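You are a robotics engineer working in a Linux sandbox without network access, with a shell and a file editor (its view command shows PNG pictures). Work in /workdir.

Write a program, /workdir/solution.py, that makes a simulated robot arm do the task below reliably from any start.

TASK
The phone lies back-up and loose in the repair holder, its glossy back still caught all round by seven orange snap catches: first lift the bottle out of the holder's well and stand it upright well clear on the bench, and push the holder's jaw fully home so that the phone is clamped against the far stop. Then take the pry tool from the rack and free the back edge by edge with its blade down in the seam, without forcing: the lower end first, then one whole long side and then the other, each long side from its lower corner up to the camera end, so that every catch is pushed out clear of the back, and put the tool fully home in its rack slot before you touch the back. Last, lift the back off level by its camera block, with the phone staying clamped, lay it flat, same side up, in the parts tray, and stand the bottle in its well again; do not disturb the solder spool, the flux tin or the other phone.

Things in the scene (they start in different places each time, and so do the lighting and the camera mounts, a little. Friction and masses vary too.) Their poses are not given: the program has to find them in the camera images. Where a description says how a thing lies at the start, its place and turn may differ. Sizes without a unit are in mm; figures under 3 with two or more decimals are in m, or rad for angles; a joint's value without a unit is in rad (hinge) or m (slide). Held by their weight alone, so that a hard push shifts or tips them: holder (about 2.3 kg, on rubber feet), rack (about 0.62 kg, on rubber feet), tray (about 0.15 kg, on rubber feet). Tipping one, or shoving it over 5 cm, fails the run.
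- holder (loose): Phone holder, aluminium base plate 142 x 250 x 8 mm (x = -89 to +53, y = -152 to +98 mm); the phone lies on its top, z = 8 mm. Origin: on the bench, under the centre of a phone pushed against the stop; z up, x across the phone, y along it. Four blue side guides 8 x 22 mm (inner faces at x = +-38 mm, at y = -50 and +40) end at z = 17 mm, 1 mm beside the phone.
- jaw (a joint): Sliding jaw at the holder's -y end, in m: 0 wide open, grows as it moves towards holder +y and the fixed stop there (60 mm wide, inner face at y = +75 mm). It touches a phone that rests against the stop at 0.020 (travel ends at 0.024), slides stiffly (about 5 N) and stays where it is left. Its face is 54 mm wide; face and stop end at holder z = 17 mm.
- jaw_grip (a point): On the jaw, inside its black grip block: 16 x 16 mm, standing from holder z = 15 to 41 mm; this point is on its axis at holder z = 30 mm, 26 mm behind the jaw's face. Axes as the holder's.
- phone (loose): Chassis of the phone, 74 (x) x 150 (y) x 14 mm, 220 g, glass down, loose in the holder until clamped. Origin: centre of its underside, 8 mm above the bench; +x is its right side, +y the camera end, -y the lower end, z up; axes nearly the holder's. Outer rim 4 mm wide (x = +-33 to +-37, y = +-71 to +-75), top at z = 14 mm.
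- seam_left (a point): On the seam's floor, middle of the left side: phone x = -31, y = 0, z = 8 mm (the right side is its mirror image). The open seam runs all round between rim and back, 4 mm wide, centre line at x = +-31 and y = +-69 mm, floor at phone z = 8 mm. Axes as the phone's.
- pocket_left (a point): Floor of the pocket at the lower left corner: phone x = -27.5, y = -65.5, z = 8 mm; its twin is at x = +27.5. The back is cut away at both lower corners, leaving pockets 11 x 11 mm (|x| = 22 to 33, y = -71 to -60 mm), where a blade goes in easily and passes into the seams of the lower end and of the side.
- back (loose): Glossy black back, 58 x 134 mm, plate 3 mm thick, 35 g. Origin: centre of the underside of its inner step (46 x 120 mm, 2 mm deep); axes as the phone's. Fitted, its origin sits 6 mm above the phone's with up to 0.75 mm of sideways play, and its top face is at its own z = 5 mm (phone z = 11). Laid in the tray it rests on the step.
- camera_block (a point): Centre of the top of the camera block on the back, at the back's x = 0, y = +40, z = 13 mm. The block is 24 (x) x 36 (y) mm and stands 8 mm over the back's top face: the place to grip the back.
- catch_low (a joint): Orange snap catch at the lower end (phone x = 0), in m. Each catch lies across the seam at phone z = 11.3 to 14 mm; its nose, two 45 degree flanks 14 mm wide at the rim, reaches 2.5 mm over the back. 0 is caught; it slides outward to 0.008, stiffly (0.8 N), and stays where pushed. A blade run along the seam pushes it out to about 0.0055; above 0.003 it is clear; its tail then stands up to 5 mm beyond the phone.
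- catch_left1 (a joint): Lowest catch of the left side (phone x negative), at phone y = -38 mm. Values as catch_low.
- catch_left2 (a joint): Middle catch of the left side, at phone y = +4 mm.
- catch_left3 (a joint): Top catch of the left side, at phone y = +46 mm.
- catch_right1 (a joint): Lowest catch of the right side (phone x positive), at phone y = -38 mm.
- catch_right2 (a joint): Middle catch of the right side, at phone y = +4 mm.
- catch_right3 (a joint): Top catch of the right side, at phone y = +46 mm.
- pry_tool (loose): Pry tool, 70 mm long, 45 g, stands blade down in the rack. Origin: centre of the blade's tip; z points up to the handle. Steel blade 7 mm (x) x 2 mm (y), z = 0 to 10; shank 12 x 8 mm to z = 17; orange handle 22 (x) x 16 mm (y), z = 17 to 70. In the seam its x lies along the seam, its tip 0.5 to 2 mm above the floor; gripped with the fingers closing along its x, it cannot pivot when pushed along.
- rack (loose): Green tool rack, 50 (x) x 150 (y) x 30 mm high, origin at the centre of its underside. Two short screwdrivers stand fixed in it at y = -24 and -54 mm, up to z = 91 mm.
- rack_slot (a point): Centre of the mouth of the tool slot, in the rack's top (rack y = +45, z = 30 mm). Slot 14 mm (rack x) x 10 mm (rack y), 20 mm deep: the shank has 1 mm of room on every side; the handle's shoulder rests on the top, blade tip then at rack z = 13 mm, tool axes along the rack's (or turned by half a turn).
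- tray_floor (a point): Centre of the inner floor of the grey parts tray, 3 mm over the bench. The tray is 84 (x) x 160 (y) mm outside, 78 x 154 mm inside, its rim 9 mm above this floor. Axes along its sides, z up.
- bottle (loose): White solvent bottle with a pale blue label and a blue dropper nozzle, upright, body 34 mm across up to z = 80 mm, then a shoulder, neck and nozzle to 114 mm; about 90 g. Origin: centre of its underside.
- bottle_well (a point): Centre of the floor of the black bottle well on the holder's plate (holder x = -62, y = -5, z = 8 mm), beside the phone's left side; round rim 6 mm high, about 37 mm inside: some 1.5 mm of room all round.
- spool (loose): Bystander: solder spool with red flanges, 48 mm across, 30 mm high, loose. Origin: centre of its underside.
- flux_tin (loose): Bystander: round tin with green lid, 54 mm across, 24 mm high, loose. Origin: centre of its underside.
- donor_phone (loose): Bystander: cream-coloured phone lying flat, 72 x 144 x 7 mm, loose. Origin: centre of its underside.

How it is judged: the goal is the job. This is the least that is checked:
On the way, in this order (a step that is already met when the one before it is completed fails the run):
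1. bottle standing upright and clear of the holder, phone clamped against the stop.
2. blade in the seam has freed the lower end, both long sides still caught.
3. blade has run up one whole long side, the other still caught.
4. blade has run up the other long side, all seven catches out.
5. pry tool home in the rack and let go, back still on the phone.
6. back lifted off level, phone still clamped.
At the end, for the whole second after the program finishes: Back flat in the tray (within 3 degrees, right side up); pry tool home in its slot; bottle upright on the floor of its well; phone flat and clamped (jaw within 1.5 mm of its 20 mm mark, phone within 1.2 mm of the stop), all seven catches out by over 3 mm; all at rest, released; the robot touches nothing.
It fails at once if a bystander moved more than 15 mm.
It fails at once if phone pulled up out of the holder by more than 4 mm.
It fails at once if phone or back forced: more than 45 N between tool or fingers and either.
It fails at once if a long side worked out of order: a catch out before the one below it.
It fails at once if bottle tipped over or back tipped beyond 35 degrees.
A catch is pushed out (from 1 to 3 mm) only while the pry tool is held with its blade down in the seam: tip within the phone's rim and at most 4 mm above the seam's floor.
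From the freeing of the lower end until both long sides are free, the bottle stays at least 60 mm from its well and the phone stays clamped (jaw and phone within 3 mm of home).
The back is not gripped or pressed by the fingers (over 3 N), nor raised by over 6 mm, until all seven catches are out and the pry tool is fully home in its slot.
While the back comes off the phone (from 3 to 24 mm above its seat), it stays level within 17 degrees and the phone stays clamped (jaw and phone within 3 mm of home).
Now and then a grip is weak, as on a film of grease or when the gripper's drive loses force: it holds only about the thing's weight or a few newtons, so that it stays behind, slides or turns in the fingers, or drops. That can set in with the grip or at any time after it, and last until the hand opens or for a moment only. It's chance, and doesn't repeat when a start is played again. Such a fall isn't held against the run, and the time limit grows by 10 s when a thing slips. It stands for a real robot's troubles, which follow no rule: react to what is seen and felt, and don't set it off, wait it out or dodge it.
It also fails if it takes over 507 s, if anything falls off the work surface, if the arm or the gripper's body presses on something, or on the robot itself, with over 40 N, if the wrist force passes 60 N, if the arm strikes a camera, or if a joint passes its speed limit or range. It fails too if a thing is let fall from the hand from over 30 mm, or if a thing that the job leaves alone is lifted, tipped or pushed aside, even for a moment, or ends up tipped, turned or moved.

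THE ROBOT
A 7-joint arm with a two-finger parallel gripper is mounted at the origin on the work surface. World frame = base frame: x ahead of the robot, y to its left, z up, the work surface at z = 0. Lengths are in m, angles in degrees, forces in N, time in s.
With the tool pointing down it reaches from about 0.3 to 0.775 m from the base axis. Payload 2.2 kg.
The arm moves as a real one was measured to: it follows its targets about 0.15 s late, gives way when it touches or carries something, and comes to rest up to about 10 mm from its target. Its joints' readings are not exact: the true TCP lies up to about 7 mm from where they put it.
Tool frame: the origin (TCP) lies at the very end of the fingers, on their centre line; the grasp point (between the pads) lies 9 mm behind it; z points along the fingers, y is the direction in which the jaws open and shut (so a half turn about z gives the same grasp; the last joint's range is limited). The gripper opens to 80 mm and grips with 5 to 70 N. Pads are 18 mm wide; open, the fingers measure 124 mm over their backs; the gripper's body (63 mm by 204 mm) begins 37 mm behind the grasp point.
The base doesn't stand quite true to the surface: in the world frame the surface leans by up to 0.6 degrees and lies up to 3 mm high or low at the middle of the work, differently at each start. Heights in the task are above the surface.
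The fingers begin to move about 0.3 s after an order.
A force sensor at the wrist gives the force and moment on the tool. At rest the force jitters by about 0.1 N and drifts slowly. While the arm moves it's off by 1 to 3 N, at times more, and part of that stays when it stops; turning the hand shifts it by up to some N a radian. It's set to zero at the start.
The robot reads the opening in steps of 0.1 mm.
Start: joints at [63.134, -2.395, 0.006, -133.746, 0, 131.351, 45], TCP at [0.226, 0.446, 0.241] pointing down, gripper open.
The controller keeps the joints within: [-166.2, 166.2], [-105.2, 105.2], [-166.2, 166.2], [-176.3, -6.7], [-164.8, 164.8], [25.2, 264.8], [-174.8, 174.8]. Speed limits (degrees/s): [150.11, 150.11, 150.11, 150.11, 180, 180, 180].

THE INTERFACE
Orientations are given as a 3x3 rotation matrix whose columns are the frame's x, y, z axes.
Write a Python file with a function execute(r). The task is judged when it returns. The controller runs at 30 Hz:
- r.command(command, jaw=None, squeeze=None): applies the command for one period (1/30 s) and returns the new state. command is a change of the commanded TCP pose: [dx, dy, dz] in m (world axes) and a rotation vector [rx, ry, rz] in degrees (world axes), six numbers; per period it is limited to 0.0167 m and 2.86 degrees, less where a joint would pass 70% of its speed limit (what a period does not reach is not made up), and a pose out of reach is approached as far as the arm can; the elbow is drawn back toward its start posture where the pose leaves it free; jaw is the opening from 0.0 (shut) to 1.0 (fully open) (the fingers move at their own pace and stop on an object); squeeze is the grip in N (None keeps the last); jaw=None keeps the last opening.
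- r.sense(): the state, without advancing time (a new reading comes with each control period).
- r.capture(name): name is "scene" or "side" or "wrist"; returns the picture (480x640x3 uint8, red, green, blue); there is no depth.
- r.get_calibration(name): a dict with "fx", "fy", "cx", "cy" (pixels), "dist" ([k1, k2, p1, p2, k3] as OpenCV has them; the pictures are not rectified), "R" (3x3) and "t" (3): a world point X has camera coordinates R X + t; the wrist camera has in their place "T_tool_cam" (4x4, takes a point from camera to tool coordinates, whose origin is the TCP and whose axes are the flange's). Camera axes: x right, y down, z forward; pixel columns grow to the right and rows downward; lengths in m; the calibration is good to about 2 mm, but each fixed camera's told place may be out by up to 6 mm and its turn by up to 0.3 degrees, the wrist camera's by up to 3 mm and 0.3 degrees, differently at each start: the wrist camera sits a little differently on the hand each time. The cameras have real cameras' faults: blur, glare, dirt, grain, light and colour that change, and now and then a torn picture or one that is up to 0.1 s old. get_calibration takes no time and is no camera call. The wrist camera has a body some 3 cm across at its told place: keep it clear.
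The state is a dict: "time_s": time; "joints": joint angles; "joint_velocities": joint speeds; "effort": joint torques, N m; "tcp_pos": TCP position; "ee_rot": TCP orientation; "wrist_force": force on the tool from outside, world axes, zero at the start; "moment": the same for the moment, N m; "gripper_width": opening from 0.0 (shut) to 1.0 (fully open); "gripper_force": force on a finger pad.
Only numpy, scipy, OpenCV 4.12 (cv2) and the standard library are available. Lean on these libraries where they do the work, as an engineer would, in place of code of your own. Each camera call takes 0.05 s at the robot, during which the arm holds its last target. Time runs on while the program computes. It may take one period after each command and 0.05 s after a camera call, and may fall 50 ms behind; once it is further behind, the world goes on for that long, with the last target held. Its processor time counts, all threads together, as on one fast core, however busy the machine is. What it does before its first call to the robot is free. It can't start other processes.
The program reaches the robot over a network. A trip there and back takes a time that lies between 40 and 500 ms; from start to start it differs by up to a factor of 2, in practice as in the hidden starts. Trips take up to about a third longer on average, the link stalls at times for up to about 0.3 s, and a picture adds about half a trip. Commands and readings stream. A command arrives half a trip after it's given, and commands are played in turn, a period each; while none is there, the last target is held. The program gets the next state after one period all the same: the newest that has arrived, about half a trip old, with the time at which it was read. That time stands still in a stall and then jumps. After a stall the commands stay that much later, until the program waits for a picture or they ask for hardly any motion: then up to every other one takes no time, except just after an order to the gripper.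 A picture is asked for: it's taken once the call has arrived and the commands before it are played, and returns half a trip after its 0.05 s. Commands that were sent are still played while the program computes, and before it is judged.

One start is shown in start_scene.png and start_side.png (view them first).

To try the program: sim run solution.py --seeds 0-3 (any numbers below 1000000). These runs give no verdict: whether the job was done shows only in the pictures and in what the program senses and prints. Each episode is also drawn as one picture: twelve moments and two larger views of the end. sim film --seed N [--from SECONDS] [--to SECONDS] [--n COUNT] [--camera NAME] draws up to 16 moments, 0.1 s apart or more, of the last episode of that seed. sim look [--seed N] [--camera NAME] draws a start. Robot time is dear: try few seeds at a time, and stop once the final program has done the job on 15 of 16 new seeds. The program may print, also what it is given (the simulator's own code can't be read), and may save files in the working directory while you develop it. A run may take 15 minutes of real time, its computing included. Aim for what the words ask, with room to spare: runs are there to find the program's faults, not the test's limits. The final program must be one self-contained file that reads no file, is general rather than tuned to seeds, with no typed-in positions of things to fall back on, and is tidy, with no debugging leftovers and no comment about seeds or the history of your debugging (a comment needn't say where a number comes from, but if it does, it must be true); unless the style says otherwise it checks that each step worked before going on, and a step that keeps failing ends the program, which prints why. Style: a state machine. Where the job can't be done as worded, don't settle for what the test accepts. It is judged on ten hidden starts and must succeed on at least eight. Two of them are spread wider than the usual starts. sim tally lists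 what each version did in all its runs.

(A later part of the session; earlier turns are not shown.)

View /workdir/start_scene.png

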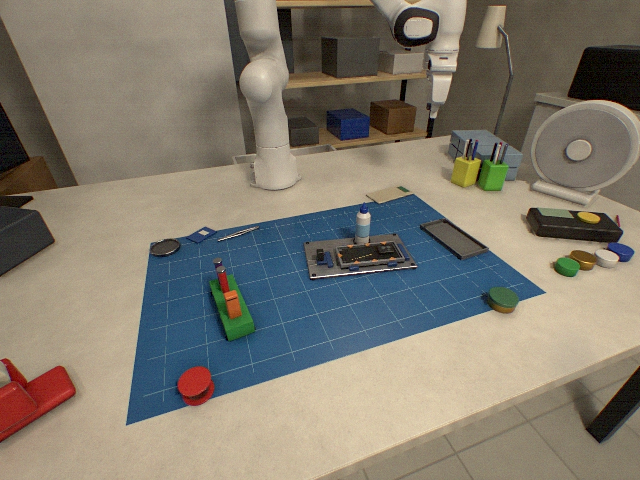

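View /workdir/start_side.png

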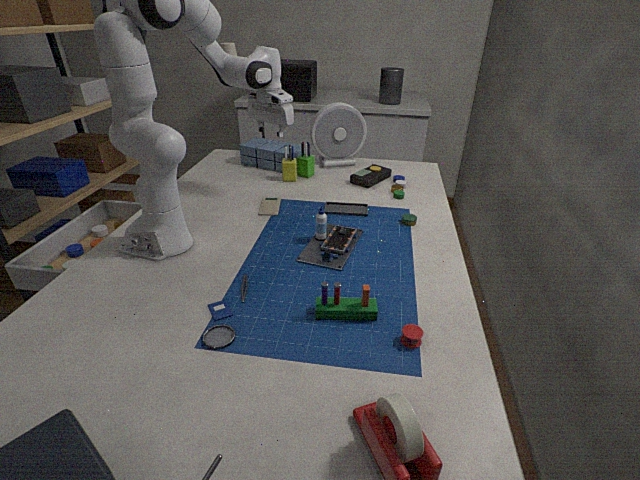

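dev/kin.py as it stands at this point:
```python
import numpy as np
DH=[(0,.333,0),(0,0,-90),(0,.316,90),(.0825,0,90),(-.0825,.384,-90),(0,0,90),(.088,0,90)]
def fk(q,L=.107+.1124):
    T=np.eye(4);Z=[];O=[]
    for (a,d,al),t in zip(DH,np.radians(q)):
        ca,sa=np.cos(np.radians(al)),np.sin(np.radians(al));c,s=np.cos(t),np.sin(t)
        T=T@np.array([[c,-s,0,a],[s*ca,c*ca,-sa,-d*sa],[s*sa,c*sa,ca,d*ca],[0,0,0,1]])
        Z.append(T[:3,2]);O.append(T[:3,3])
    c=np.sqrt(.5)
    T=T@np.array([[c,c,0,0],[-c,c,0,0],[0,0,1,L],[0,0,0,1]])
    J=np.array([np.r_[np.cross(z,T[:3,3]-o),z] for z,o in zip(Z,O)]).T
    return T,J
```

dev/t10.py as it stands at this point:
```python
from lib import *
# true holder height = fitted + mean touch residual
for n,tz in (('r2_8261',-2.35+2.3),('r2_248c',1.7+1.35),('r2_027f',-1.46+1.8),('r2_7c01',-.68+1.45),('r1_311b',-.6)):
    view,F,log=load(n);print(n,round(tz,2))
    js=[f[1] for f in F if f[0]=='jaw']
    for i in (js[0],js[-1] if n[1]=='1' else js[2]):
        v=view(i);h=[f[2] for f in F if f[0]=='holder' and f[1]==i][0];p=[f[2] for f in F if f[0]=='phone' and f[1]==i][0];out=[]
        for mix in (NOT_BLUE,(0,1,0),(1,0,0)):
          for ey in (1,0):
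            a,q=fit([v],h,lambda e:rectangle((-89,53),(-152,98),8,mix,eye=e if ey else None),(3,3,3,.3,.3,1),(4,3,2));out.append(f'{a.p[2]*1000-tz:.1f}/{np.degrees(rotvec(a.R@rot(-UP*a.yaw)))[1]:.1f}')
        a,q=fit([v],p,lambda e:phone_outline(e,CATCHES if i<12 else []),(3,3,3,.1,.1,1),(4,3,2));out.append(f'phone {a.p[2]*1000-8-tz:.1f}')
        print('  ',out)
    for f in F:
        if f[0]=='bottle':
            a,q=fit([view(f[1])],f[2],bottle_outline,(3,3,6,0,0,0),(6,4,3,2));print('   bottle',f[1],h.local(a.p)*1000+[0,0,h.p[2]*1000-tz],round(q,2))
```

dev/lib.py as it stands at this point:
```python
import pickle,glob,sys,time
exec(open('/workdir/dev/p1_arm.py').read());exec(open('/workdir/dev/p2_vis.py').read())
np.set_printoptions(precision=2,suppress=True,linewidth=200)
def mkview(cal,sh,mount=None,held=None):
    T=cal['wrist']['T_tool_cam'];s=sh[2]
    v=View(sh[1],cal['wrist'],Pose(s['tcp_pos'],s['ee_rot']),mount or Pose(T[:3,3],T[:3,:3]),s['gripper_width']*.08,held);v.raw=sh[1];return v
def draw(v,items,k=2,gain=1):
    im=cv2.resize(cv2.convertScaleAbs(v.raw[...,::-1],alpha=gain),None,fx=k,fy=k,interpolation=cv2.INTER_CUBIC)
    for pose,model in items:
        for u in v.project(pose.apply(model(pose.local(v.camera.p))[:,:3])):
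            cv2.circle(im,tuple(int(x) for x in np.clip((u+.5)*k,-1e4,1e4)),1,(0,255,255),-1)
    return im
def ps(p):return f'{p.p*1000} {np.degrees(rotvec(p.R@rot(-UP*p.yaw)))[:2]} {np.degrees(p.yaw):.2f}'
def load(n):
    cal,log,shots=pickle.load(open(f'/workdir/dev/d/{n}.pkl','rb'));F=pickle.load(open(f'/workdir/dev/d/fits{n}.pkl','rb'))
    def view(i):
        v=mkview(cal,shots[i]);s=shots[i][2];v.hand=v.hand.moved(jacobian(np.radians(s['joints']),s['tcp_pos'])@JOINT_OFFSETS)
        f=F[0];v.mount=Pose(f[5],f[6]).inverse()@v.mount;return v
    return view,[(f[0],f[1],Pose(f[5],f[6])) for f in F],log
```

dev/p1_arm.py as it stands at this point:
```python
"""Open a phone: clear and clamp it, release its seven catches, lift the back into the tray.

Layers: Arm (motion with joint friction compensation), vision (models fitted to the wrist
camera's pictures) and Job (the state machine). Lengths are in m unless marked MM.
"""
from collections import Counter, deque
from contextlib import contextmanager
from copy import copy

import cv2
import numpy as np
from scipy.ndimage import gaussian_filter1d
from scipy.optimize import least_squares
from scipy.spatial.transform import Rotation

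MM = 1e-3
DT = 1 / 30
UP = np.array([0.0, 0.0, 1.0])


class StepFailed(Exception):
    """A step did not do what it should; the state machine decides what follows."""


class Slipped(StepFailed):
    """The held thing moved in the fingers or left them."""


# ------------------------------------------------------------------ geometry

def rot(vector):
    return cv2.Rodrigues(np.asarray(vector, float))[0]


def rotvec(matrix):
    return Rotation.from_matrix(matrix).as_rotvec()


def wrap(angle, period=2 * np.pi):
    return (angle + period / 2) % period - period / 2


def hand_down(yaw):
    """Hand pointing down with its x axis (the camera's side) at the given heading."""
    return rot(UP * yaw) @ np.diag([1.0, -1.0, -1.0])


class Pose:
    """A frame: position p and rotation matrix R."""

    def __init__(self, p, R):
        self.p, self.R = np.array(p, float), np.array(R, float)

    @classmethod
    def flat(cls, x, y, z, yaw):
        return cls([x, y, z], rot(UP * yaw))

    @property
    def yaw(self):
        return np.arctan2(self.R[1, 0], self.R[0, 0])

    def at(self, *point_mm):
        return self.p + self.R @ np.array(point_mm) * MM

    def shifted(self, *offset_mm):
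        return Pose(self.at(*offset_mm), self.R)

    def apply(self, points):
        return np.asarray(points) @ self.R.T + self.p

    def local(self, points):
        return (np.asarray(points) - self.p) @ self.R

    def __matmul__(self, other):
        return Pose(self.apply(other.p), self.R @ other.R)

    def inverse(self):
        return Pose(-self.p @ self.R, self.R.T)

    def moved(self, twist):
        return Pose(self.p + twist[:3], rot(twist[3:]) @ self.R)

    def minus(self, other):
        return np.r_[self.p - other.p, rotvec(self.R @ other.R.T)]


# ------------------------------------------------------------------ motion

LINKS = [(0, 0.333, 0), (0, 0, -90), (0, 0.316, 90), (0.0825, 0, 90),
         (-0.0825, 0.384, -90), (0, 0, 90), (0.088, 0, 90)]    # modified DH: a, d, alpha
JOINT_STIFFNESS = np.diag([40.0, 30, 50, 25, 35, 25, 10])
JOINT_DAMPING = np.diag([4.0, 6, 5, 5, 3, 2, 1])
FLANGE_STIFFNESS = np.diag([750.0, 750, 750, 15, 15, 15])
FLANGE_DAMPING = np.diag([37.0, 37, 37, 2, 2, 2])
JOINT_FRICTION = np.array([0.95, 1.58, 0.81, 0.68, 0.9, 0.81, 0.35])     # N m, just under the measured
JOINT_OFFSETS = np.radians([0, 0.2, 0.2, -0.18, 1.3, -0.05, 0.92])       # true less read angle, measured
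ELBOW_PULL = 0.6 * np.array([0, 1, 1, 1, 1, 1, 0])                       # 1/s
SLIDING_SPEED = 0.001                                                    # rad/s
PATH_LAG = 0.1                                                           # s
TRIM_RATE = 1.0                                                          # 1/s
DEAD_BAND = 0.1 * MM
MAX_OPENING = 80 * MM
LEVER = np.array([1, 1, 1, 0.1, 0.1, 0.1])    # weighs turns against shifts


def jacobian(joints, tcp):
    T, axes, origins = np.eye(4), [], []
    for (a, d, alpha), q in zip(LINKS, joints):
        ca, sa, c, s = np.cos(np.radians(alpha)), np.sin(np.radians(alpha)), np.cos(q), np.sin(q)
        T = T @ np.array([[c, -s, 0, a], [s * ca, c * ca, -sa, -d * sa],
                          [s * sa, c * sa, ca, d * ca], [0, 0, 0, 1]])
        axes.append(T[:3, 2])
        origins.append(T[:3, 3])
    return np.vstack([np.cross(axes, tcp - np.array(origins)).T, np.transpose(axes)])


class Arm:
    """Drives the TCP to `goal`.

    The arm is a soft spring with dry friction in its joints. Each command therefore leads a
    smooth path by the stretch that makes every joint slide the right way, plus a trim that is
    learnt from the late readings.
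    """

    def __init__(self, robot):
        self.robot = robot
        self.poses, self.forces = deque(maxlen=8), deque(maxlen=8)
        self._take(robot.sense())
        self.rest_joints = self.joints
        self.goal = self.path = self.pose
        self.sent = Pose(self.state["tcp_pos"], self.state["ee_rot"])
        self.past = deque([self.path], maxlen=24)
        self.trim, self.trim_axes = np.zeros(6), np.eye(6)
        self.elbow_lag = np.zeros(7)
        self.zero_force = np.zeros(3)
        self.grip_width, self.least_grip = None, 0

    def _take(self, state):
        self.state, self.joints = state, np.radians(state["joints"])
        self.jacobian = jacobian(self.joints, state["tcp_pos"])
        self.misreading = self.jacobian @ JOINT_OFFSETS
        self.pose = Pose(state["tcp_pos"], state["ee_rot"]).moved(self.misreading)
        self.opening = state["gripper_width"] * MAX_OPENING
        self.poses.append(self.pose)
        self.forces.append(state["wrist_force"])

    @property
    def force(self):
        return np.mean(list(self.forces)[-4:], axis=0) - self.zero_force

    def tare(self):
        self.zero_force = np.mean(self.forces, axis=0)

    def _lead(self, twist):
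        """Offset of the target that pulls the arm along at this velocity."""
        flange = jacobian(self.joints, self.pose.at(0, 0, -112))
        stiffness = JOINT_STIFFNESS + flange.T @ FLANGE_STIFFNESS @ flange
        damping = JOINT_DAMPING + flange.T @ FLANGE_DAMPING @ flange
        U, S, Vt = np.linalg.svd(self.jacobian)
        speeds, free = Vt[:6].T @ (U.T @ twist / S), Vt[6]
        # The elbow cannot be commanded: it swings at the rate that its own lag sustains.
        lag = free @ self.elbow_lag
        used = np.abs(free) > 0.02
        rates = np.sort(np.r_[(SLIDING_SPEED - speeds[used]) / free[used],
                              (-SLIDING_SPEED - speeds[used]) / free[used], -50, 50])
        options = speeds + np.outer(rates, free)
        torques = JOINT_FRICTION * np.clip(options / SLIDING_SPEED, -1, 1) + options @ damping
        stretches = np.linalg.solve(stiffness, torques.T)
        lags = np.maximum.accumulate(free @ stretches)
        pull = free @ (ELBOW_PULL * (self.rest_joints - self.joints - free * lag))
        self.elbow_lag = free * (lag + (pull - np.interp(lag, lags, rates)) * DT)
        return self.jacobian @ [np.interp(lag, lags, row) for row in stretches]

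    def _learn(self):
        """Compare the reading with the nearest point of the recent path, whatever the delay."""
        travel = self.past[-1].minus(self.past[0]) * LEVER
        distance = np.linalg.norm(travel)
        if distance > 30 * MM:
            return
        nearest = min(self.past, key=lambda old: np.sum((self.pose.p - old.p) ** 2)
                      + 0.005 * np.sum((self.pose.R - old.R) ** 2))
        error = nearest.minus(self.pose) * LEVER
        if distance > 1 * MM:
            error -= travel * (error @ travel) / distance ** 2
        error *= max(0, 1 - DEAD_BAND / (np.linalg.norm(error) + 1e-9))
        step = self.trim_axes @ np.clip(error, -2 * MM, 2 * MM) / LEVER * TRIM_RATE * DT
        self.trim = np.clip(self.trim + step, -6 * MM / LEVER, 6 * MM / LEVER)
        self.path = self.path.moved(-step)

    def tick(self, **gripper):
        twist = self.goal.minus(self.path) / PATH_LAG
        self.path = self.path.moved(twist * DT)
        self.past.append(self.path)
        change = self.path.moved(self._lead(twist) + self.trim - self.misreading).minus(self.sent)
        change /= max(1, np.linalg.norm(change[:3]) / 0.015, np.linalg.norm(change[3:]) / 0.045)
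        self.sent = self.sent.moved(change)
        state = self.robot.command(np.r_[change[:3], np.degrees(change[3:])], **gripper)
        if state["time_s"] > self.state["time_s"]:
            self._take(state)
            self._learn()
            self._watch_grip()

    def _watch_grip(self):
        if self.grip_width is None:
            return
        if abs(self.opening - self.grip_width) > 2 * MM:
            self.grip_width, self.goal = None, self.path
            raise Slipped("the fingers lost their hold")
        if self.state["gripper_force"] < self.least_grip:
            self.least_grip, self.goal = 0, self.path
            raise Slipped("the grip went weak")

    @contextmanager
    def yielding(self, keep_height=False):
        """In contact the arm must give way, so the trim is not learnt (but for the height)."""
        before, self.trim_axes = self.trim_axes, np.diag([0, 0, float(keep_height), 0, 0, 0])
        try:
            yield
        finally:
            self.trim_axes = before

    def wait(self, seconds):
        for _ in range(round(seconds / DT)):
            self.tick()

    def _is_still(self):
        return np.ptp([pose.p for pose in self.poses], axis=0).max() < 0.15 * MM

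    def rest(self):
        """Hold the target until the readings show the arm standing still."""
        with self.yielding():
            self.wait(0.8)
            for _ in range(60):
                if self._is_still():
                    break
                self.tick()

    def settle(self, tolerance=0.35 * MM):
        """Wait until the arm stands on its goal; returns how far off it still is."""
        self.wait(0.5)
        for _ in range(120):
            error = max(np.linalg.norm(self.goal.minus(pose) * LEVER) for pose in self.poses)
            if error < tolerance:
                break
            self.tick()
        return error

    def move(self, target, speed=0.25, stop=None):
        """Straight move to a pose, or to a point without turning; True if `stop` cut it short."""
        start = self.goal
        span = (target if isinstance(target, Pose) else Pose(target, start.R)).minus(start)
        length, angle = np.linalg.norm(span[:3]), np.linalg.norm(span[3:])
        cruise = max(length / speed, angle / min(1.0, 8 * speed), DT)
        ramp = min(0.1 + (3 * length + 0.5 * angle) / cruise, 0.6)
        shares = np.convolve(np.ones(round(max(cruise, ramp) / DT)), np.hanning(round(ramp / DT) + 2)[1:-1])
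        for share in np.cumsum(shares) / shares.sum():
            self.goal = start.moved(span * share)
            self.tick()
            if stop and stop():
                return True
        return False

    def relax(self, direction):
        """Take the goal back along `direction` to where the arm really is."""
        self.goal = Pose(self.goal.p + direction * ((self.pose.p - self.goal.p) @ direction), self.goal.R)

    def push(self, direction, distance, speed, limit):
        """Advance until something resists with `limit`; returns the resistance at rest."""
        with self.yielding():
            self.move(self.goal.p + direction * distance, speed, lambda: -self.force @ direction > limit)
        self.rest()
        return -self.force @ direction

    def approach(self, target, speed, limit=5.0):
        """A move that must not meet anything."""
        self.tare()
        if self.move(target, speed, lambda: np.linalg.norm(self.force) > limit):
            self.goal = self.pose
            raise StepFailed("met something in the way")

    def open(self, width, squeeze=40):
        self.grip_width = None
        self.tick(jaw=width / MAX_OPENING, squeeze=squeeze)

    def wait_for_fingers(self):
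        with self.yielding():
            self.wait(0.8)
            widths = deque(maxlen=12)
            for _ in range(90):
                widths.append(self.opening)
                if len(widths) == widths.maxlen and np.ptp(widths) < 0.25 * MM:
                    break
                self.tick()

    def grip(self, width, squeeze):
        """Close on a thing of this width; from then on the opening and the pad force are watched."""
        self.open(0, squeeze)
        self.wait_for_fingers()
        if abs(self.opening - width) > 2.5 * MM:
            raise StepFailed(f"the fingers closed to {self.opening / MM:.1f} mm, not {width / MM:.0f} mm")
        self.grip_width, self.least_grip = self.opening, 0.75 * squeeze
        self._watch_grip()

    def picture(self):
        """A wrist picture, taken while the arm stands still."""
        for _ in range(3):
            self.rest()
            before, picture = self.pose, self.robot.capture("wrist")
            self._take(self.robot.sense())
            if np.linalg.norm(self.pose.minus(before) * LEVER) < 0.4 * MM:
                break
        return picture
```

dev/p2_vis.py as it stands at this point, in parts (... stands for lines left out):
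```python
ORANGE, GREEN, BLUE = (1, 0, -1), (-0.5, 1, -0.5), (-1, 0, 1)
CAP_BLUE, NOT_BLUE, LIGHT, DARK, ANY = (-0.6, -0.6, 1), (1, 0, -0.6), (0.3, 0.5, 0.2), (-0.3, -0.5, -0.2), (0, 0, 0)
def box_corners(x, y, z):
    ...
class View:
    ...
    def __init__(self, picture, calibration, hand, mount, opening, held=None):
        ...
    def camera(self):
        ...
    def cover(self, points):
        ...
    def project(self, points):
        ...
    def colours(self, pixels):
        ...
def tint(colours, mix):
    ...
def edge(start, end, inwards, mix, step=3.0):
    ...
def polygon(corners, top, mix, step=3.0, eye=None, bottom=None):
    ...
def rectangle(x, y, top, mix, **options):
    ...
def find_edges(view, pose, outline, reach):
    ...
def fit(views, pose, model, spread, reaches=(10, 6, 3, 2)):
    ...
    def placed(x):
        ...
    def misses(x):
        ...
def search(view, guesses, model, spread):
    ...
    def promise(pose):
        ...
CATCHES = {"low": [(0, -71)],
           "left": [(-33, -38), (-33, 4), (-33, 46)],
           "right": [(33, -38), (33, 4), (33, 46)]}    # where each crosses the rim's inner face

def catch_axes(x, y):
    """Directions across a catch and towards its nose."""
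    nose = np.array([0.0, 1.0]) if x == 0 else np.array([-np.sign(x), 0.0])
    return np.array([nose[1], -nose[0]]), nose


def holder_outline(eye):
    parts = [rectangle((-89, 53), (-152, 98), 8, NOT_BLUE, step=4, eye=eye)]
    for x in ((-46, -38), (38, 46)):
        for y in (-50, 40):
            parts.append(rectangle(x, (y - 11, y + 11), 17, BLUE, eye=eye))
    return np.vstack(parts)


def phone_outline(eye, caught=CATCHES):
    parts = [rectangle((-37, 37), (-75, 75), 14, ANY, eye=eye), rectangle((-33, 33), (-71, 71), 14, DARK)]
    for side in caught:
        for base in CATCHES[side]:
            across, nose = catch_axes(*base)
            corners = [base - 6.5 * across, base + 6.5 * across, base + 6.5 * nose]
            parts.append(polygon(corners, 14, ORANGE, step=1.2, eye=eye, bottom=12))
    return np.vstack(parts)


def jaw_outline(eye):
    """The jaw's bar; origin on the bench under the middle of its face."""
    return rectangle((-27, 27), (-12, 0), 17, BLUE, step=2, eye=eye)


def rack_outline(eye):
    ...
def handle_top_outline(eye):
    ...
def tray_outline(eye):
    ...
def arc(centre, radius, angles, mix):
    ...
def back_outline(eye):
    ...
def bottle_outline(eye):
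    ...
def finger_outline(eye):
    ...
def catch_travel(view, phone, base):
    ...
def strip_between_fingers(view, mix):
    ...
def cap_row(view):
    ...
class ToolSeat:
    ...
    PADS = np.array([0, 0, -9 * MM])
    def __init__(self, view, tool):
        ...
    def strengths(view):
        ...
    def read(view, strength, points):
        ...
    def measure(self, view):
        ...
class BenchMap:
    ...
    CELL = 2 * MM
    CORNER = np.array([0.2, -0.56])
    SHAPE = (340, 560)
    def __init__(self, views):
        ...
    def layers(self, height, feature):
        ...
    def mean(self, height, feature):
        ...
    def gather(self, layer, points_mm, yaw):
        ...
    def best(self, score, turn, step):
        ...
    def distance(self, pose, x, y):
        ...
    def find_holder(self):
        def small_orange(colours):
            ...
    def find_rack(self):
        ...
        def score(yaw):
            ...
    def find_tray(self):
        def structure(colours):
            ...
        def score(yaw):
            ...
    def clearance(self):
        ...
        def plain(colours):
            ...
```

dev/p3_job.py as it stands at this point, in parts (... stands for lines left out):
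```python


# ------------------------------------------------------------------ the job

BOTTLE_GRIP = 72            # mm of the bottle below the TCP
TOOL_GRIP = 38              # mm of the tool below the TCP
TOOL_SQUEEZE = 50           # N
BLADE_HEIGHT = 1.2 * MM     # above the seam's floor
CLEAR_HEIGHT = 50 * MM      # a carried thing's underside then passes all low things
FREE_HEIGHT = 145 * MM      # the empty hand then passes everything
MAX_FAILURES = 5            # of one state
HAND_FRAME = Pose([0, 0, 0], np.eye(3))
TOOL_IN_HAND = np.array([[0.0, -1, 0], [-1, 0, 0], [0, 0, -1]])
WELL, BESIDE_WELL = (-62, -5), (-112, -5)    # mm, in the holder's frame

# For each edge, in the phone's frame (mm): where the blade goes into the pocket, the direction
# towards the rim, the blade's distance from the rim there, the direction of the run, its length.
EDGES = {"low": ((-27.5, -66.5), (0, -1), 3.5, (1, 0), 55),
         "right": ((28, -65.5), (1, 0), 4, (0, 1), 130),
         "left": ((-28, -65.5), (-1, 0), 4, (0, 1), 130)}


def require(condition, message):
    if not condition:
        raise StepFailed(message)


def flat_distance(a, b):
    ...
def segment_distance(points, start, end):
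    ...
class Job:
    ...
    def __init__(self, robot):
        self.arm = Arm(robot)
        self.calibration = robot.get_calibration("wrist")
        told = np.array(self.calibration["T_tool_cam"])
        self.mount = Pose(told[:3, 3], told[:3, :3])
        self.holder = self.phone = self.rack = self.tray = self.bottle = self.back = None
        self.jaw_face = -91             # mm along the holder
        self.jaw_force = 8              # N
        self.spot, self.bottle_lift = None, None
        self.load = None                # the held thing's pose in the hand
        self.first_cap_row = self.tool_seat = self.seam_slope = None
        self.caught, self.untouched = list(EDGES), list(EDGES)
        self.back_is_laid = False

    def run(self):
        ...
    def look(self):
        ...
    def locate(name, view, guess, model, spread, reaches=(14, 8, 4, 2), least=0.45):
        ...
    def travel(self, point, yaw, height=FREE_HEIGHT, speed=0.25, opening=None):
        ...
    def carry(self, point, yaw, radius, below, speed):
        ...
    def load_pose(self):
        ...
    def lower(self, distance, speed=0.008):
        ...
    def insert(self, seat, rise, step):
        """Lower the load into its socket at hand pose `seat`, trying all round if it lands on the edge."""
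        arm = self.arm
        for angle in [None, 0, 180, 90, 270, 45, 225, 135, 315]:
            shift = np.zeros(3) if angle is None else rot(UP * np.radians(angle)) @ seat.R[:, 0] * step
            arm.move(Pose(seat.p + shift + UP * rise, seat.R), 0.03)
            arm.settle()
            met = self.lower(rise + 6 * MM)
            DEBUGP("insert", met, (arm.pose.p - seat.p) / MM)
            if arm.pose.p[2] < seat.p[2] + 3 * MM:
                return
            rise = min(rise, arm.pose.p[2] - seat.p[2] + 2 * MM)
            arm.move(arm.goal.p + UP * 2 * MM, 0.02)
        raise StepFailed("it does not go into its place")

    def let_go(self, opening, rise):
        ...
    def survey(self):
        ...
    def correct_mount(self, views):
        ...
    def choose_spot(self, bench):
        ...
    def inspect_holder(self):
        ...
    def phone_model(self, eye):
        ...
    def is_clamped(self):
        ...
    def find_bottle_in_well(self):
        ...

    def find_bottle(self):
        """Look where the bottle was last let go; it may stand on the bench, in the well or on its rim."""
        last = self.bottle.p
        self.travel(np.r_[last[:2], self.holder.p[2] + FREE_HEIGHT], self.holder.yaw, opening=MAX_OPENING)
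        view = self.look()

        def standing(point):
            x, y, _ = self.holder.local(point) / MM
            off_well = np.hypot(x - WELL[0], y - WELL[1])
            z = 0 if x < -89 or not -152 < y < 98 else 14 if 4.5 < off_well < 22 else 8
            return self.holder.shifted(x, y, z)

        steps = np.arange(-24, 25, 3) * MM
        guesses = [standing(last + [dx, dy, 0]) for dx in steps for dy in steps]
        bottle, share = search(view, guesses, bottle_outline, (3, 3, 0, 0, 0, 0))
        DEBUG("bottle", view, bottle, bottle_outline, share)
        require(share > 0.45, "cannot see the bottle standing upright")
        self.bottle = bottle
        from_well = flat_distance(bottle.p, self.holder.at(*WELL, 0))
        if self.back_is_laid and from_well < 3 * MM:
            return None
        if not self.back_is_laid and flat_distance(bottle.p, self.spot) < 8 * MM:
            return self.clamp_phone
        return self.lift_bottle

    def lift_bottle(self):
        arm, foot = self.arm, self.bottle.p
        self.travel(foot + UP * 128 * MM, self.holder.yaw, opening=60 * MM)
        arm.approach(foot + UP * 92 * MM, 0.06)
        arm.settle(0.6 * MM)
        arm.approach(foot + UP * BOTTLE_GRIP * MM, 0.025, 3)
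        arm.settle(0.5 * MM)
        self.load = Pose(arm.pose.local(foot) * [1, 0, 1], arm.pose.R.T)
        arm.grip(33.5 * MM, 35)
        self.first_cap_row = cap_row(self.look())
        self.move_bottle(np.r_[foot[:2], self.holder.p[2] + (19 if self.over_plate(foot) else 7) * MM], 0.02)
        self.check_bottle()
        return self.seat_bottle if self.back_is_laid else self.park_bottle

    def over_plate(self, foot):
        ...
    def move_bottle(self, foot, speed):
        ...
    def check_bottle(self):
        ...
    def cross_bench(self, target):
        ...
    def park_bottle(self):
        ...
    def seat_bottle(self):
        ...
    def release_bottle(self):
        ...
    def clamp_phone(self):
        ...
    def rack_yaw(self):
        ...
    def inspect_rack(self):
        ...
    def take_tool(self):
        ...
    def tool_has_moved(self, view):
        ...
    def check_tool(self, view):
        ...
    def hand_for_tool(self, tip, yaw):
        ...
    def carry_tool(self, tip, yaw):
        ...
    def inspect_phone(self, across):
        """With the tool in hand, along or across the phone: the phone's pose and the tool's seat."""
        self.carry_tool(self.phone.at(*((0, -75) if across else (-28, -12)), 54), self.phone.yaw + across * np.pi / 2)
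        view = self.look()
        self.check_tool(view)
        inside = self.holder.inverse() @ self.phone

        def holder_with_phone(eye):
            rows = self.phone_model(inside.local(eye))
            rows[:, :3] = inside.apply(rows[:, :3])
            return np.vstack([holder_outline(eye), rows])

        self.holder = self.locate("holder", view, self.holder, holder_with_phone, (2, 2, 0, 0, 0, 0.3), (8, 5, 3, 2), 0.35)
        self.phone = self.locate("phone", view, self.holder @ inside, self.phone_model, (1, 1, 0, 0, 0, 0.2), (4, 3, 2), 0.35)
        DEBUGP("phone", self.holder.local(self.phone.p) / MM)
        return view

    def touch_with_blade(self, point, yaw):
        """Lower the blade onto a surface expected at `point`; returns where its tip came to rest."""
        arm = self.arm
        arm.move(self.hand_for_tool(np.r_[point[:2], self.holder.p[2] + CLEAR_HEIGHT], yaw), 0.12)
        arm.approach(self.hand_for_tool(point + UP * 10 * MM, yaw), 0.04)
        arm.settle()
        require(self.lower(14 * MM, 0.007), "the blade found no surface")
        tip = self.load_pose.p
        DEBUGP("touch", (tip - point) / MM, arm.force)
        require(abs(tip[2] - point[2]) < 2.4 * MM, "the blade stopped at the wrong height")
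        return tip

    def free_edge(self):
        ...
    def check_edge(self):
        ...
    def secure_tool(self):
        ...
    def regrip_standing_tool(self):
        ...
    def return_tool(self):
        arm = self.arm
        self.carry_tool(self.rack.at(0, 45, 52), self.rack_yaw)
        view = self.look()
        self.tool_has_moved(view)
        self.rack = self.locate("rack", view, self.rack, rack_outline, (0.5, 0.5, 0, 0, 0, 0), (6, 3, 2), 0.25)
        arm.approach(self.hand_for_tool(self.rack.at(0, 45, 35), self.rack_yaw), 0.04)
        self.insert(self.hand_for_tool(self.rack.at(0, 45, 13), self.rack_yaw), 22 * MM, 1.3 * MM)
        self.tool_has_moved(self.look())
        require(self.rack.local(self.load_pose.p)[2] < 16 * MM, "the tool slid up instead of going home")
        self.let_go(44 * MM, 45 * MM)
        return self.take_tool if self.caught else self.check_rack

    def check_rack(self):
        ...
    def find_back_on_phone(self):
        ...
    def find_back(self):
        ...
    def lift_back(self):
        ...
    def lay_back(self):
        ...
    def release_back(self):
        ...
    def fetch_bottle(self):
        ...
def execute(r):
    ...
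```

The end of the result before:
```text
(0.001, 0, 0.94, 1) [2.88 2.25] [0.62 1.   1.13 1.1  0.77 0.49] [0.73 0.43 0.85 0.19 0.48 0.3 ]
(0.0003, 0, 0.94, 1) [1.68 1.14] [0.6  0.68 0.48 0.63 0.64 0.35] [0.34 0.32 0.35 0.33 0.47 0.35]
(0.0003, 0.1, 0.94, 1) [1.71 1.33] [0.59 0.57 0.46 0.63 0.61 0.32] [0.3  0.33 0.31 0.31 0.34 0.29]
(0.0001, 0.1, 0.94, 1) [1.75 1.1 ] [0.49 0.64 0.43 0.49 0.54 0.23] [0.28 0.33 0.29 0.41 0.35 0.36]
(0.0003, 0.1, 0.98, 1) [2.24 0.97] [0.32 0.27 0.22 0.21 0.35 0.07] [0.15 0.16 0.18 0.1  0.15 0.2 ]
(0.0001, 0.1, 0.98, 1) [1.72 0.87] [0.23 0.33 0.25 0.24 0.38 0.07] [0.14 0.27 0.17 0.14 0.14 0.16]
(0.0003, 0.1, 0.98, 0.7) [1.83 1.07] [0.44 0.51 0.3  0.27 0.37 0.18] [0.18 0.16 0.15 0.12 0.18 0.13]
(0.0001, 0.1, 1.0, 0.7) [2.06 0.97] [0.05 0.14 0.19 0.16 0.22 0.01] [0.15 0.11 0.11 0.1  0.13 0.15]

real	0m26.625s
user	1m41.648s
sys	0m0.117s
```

```bash
cd /workdir; cat > dev/t11.py <<'E'
from lib import *
from kin import DH
def reg(q):
    T=np.eye(4);Z=[];O=[];Y=np.zeros((7,28))
    for i,((a,d,al),t) in enumerate(zip(DH,np.radians(q))):
        ca,sa=np.cos(np.radians(al)),np.sin(np.radians(al));c,s=np.cos(t),np.sin(t)
        T=T@np.array([[c,-s,0,a],[s*ca,c*ca,-sa,-d*sa],[s*sa,c*sa,ca,d*ca],[0,0,0,1]]);Z.append(T[:3,2]);O.append(T[:3,3])
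        z=np.array(Z);Y[:i+1,4*i]=np.cross(z,T[:3,3]-np.array(O))[:,2]
        for k in range(3):Y[:i+1,4*i+1+k]=np.cross(z,T[:3,k])[:,2]
    return Y
for n in ('r2_8261','r2_248c','r2_027f','r2_7c01'):
    cal,log,shots=pickle.load(open(f'dev/d/{n}.pkl','rb'));L=[l[0] for l in log]
    v=np.radians([l['joint_velocities'] for l in L]);a=np.gradient(v,axis=0)*30
    idx=[i for i,l in enumerate(L) if l['gripper_force']<.1 and np.linalg.norm(l['wrist_force'])<2 and abs(a[i]).max()<.6 and abs(v[i]).max()>.01]
    Y=np.array([reg(L[i]['joints']) for i in idx]);e=np.array([L[i]['effort'] for i in idx]);out=[]
    for j in range(7):
        m=abs(v[idx,j])>.008;A=np.c_[Y[:,j],a[idx],np.ones(len(idx)),v[idx,j],np.sign(v[idx,j])][m]
        c=np.linalg.lstsq(A,e[m,j],rcond=1e-4)[0];out.append(c[-1])
    print(np.array(out).round(3).tolist())
E
python3 dev/t11.py
```

```text
[0.982, 1.686, 0.94, 0.702, 0.919, 0.854, 0.37]
[1.003, 1.595, 0.851, 0.675, 0.917, 0.854, 0.371]
[1.007, 1.518, 0.838, 0.672, 0.917, 0.854, 0.371]
[1.03, 1.737, 0.927, 0.685, 0.918, 0.852, 0.366]
```

```bash
cd /workdir; python3 - <<'E'
import re
def sub(s,a,b):
    assert s.count(a)==1,(a,s.count(a));return s.replace(a,b)
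s=open('dev/p1_arm.py').read()
s=sub(s,"[0.95, 1.58, 0.81, 0.68, 0.9, 0.81, 0.35])     #","[0.99, 1.61, 0.85, 0.69, 0.9, 0.84, 0.36])     #")
s=sub(s,"SLIDING_SPEED = 0.001 ","SLIDING_SPEED = 0.0002")
s=sub(s,"TRIM_RATE = 1.0","TRIM_RATE = 0.9")
s=sub(s,'''        with self.yielding():
            self.move(self.goal.p + direction''','''        with self.yielding(keep_height=abs(direction[2]) < 0.5):
            self.move(self.goal.p + direction''')
open('dev/p1_arm.py','w').write(s)
s=open('dev/p2_vis.py').read()
a=s.index('def holder_outline');b=s.index('def jaw_outline')
s=s[:a]+'''def holder_outline(eye):
    """The plate's bright top, which ends a little inside its rounded edges."""
    return rectangle((-88.4, 52.4), (-151.3, 97.3), 8, NOT_BLUE)


def phone_outline(eye, caught):
    """The rim, and the catches of the edges named in `caught`."""
    parts = [rectangle((-37, 37), (-75, 75), 14, ANY, eye=eye), rectangle((-33, 33), (-71, 71), 14, DARK)]
    for base in (base for side in caught for base in CATCHES[side]):
        across, nose = catch_axes(*base)
        corners = [base + 6.5 * across, base + 6.5 * nose, base - 6.5 * across,
                   base - 7 * across - 4 * nose, base + 7 * across - 4 * nose]
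        parts.append(polygon(corners, 14, ORANGE, step=1.2, eye=eye, bottom=13))
    return np.vstack(parts)


'''+s[b:]
open('dev/p2_vis.py','w').write(s)
s=open('dev/p3_job.py').read()
s=sub(s,"BLADE_HEIGHT = 1.2 * MM ","BLADE_HEIGHT = 1.3 * MM ")
a=s.index('# For each edge');b=s.index('def require')
s=s[:a]+'''

class Edge(NamedTuple):
    """One run of the blade, in the phone's frame (mm)."""
    pocket: tuple       # where the blade goes in
    outward: tuple      # direction of the rim
    along: tuple        # direction of the run
    length: float
    gauge: tuple        # a firm place near the run's end, touched to learn the floor's slope


EDGES = {"low": Edge((-27.5, -66.5, 8), (0, -1, 0), (1, 0, 0), 55, (27.5, -66.5, 8)),
         "right": Edge((28, -65.5, 8), (1, 0, 0), (0, 1, 0), 131, (22, 81, 9)),
         "left": Edge((-28, -65.5, 8), (-1, 0, 0), (0, 1, 0), 131, (-22, 81, 9))}


'''+s[b:]
s=sub(s,"self.first_cap_row = self.tool_seat = self.seam_slope = None","self.first_cap_row = self.tool_seat = None")
a=s.index('        inside = self.holder.inverse()');b=s.index('        DEBUGP("phone", self.holder.local(self.phone.p) / MM)\n        return view')
s=s[:a]+'''        self.phone = self.locate("phone", view, self.phone, self.phone_model, (1, 1, 0, 0, 0, 0.2), (7, 4, 2), 0.35)
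'''+s[b:]
a=s.index('    def touch_with_blade');b=s.index('        if PROBE')
s=s[:a]+'''    def touch_with_blade(self, place, yaw):
        """Lower the blade onto a place in the phone's frame; returns how much higher it is than expected."""
        arm, point = self.arm, self.phone.at(*place)
        arm.move(self.hand_for_tool(point + UP * 22 * MM, yaw), 0.1)
        arm.approach(self.hand_for_tool(point + UP * 10 * MM, yaw), 0.03)
        arm.settle()
        require(self.lower(14 * MM, 0.007), "the blade found no surface")
        excess = self.load_pose.p[2] - point[2]
        DEBUGP("touch", (self.load_pose.p - point) / MM, arm.force)
        require(abs(excess) < 2.5 * MM, "the blade stopped at the wrong height")
        return excess

    def free_edge(self):
        """Into the pocket, down to the floor, up a little, out to the rim, and along the seam."""
        arm, run = self.arm, EDGES[self.caught[0]]
        across = run.along[0] != 0
        self.inspect_phone(across)
        yaw, outward = self.phone.yaw + across * np.pi / 2, self.phone.R @ run.outward
        far = self.touch_with_blade(run.gauge, yaw)
        arm.move(arm.goal.p + UP * 22 * MM, 0.05)
        near = self.touch_with_blade(run.pocket, yaw)
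        require(abs(far - near) < 2 * MM, "the blade missed the pocket")
        span = np.subtract(run.gauge, run.pocket) @ run.along * MM
        along = self.phone.R @ run.along + UP * (far - near) / span
        arm.move(arm.goal.p + UP * BLADE_HEIGHT, 0.01)
        arm.wait(0.4)
        arm.settle()
        arm.tare()
        force = arm.push(outward, 7.5 * MM, 0.006, 1.0)
        DEBUGP("wall", force, self.phone.local(self.load_pose.p) / MM, "height", (self.phone.local(self.load_pose.p)[2] - near) / MM - 8)
        require(force > 0.4, "the blade did not meet the rim")
        arm.relax(outward)
        arm.move(arm.goal.p + outward * 0.8 * MM, 0.01)    # lean on the rim, against the catches' push
        self.untouched = self.caught[1:]
        with arm.yielding(keep_height=True):
            blocked = arm.move(arm.goal.p + along * run.length * MM, 0.014, lambda: np.linalg.norm(arm.force) > 8)
        arm.rest()
        DEBUGP("end", blocked, self.phone.local(self.load_pose.p) / MM, arm.force)
        require(not blocked, "the blade was blocked in the seam")
'''+s[b:]
s=sub(s,'''        arm.approach(self.hand_for_tool(self.rack.at(0, 45, 35), self.rack_yaw), 0.04)
        self.insert(self.hand_for_tool(self.rack.at(0, 45, 13), self.rack_yaw), 22 * MM, 1.3 * MM)''','''        arm.approach(self.hand_for_tool(self.rack.at(0, 45, 35), self.rack_yaw), 0.03)
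        arm.settle(1 * MM)
        self.insert(self.hand_for_tool(self.rack.at(0, 45, 13), self.rack_yaw), 10 * MM, 1.3 * MM)''')
s=sub(s,'''            arm.move(Pose(seat.p + shift + UP * rise, seat.R), 0.03)''','''            arm.approach(Pose(seat.p + shift + UP * rise, seat.R), 0.02)''')
s=sub(s,'''            rise = min(rise, arm.pose.p[2] - seat.p[2] + 2 * MM)
            arm.move(arm.goal.p + UP * 2 * MM, 0.02)''','''            arm.move(arm.goal.p + UP * 3 * MM, 0.02)
            arm.rest()''')
a=s.index('        def standing(point)');b=s.index('        bottle, share = search')
s=s[:a]+'''        x, y, z = self.holder.local(last) / MM
        on_rim = 2.5 < np.hypot(x - WELL[0], y - WELL[1]) < 22 and z > 11
        level = 14 if on_rim else 8 if x > -89 and -152 < y < 98 else 0
        steps = range(-24, 25, 3)
        guesses = [self.holder.shifted(x + dx, y + dy, level) for dx in steps for dy in steps]
'''+s[b:]
s=sub(s,"if self.back_is_laid and from_well < 3 * MM:","if self.back_is_laid and not on_rim and from_well < 3.5 * MM:")
s=sub(s,'''        arm.approach(foot + UP * BOTTLE_GRIP * MM, 0.025, 3)
        arm.settle(0.5 * MM)
''','''        arm.approach(foot + UP * (BOTTLE_GRIP + 4) * MM, 0.025, 3)
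        if self.lower(4 * MM):    # its nozzle met the palm: it stands higher than thought
            foot = np.r_[foot[:2], arm.pose.p[2] - 68 * MM]
        arm.move(foot + UP * BOTTLE_GRIP * MM, 0.02)
        arm.settle(0.5 * MM)
''')
open('dev/p3_job.py','w').write(s)
s=open('dev/p1_arm.py').read()
s=sub(s,"from copy import copy","from copy import copy\nfrom typing import NamedTuple")
open('dev/p1_arm.py','w').write(s)
E
cat > dev/t10.py <<'E'
from lib import *
for n,tz in (('r2_8261',-2.35+2.3),('r2_248c',1.7+1.35),('r2_027f',-1.46+1.8),('r2_7c01',-.68+1.45),('r1_311b',-.6)):
    view,F,log=load(n);print(n,round(tz,2))
    js=[f[1] for f in F if f[0]=='jaw']
    for i in (js[-1],js[2],js[0]):
        v=view(i);h=[f[2] for f in F if f[0]=='holder' and f[1]==i][0]
        h,q=fit([v],Pose.flat(*h.p,h.yaw),holder_outline,(3,3,3,.2,.2,1))
        p,q2=fit([v],h.shifted(0,-1,8),lambda e:phone_outline(e,CATCHES if i<12 else []),(1,4,0,0,0,.4),(10,6,3,2))
        j,q3=fit([v],[f[2] for f in F if f[0]=='jaw' and f[1]==i][0],jaw_outline,(.3,5,0,0,0,0))
        print('  ',round(h.p[2]*1000-tz,2),ps(h),round(q,2),h.local(p.p)*1000,round(q2,2),round(h.local(j.p)[1]*1000,2))
    for f in F:
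        if f[0]=='bottle' and h.local(f[2].p)[0]>-.08:
            a,q=fit([view(f[1])],h.shifted(-62,-5,8),bottle_outline,(3,3,0,0,0,0),(8,4,3,2));print('   bottle',f[1],h.local(a.p)*1000,round(q,2))
        if f[0]=='phone' and f[1] not in js and f[1]<16:
            a,q=fit([view(f[1])],h.shifted(0,0,8),lambda e:phone_outline(e,['left','right']),(1,1,0,0,0,.2),(7,4,2));print('   phone',f[1],h.local(a.p)*1000,round(q,2))
E
python3 dev/t10.py
```

```text
r2_8261 -0.05
   -0.68 [607.59  86.6   -0.73] [0.02 0.77] 12.94 0.99 [-0.72  0.25  8.  ] 0.91 -74.53
   -0.68 [607.59  86.6   -0.73] [0.02 0.77] 12.94 0.99 [-0.72  0.25  8.  ] 0.91 -74.53
   -0.78 [607.57  86.79  -0.83] [-0.11  0.65] 12.95 0.94 [-0.72 -3.74  8.  ] 0.91 -93.47
   bottle 3 [-63.76  -5.     8.  ] 0.88
   phone 12 [-0.74  0.05  8.  ] 0.87
   phone 14 [ 0.78 -0.04  8.  ] 0.84
   phone 15 [ 0.71 -0.05  8.  ] 0.85
r2_248c 3.05
   0.2 [528.51  78.25   3.25] [0.19 0.93] -11.93 0.99 [-1.42 -0.05  8.  ] 0.96 -75.11
   0.24 [528.52  78.51   3.29] [0.17 1.08] -11.88 0.99 [-0.59 -0.04  8.  ] 0.89 -74.98
   0.16 [528.45  78.56   3.21] [0.16 0.92] -11.89 0.95 [-0.35 -4.1   8.  ] 0.89 -87.42
   bottle 3 [-63.73  -4.92   8.  ] 0.86
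   phone 14 [-0.72 -0.07  8.  ] 0.82
   bottle 34 [-62.79  -5.19   8.  ] 0.77
r2_027f 0.34
   -0.23 [535.71  92.92   0.11] [-0.17  0.64] 8.17 1.0 [-1.48 -0.04  8.  ] 0.97 -75.11
   -0.27 [535.69  92.84   0.07] [-0.21  0.75] 8.17 0.99 [-0.32  0.01  8.  ] 0.92 -75.14
   -0.31 [535.54  92.99   0.03] [-0.22  0.57] 8.15 0.93 [-0.13 -4.02  8.  ] 0.92 -93.26
   bottle 3 [-63.75  -4.81   8.  ] 0.82
   phone 12 [0.3  0.65 8.  ] 0.82
   phone 15 [ 0.61 -0.06  8.  ] 0.79
   bottle 35 [-63.    -5.28   8.  ] 0.7
r2_7c01 0.77
   0.17 [669.73  96.51   0.94] [-0.05  0.04] 10.36 1.0 [-0.37 -0.02  8.  ] 0.99 -74.93
   0.04 [669.71  96.51   0.81] [-0.13  0.01] 10.37 1.0 [-0.15 -0.09  8.  ] 0.92 -74.93
   -0.02 [669.76  96.23   0.75] [-0.11  0.03] 10.35 0.95 [-0.34 -3.21  8.  ] 0.92 -93.05
   bottle 3 [-64.14  -4.63   8.  ] 0.82
   phone 13 [-0.63  0.41  8.  ] 0.85
   bottle 38 [-63.02  -4.67   8.  ] 0.65
r1_311b -0.6
   0.55 [565.26   3.72  -0.05] [0.04 0.02] -11.39 1.0 [-0.3  -0.24  8.  ] 0.94 -74.67
   0.55 [565.26   3.72  -0.05] [0.04 0.02] -11.39 1.0 [-0.3  -0.24  8.  ] 0.94 -74.67
   0.65 [564.57  -0.52   0.05] [0.03 0.  ] -11.65 0.95 [-0.18 -2.64  8.  ] 0.92 -86.56
   bottle 3 [-63.38  -5.39   8.  ] 0.86
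   phone 13 [-0.71 -1.8   8.  ] 0.53
   phone 15 [ 0.6  -0.21  8.  ] 0.54
```

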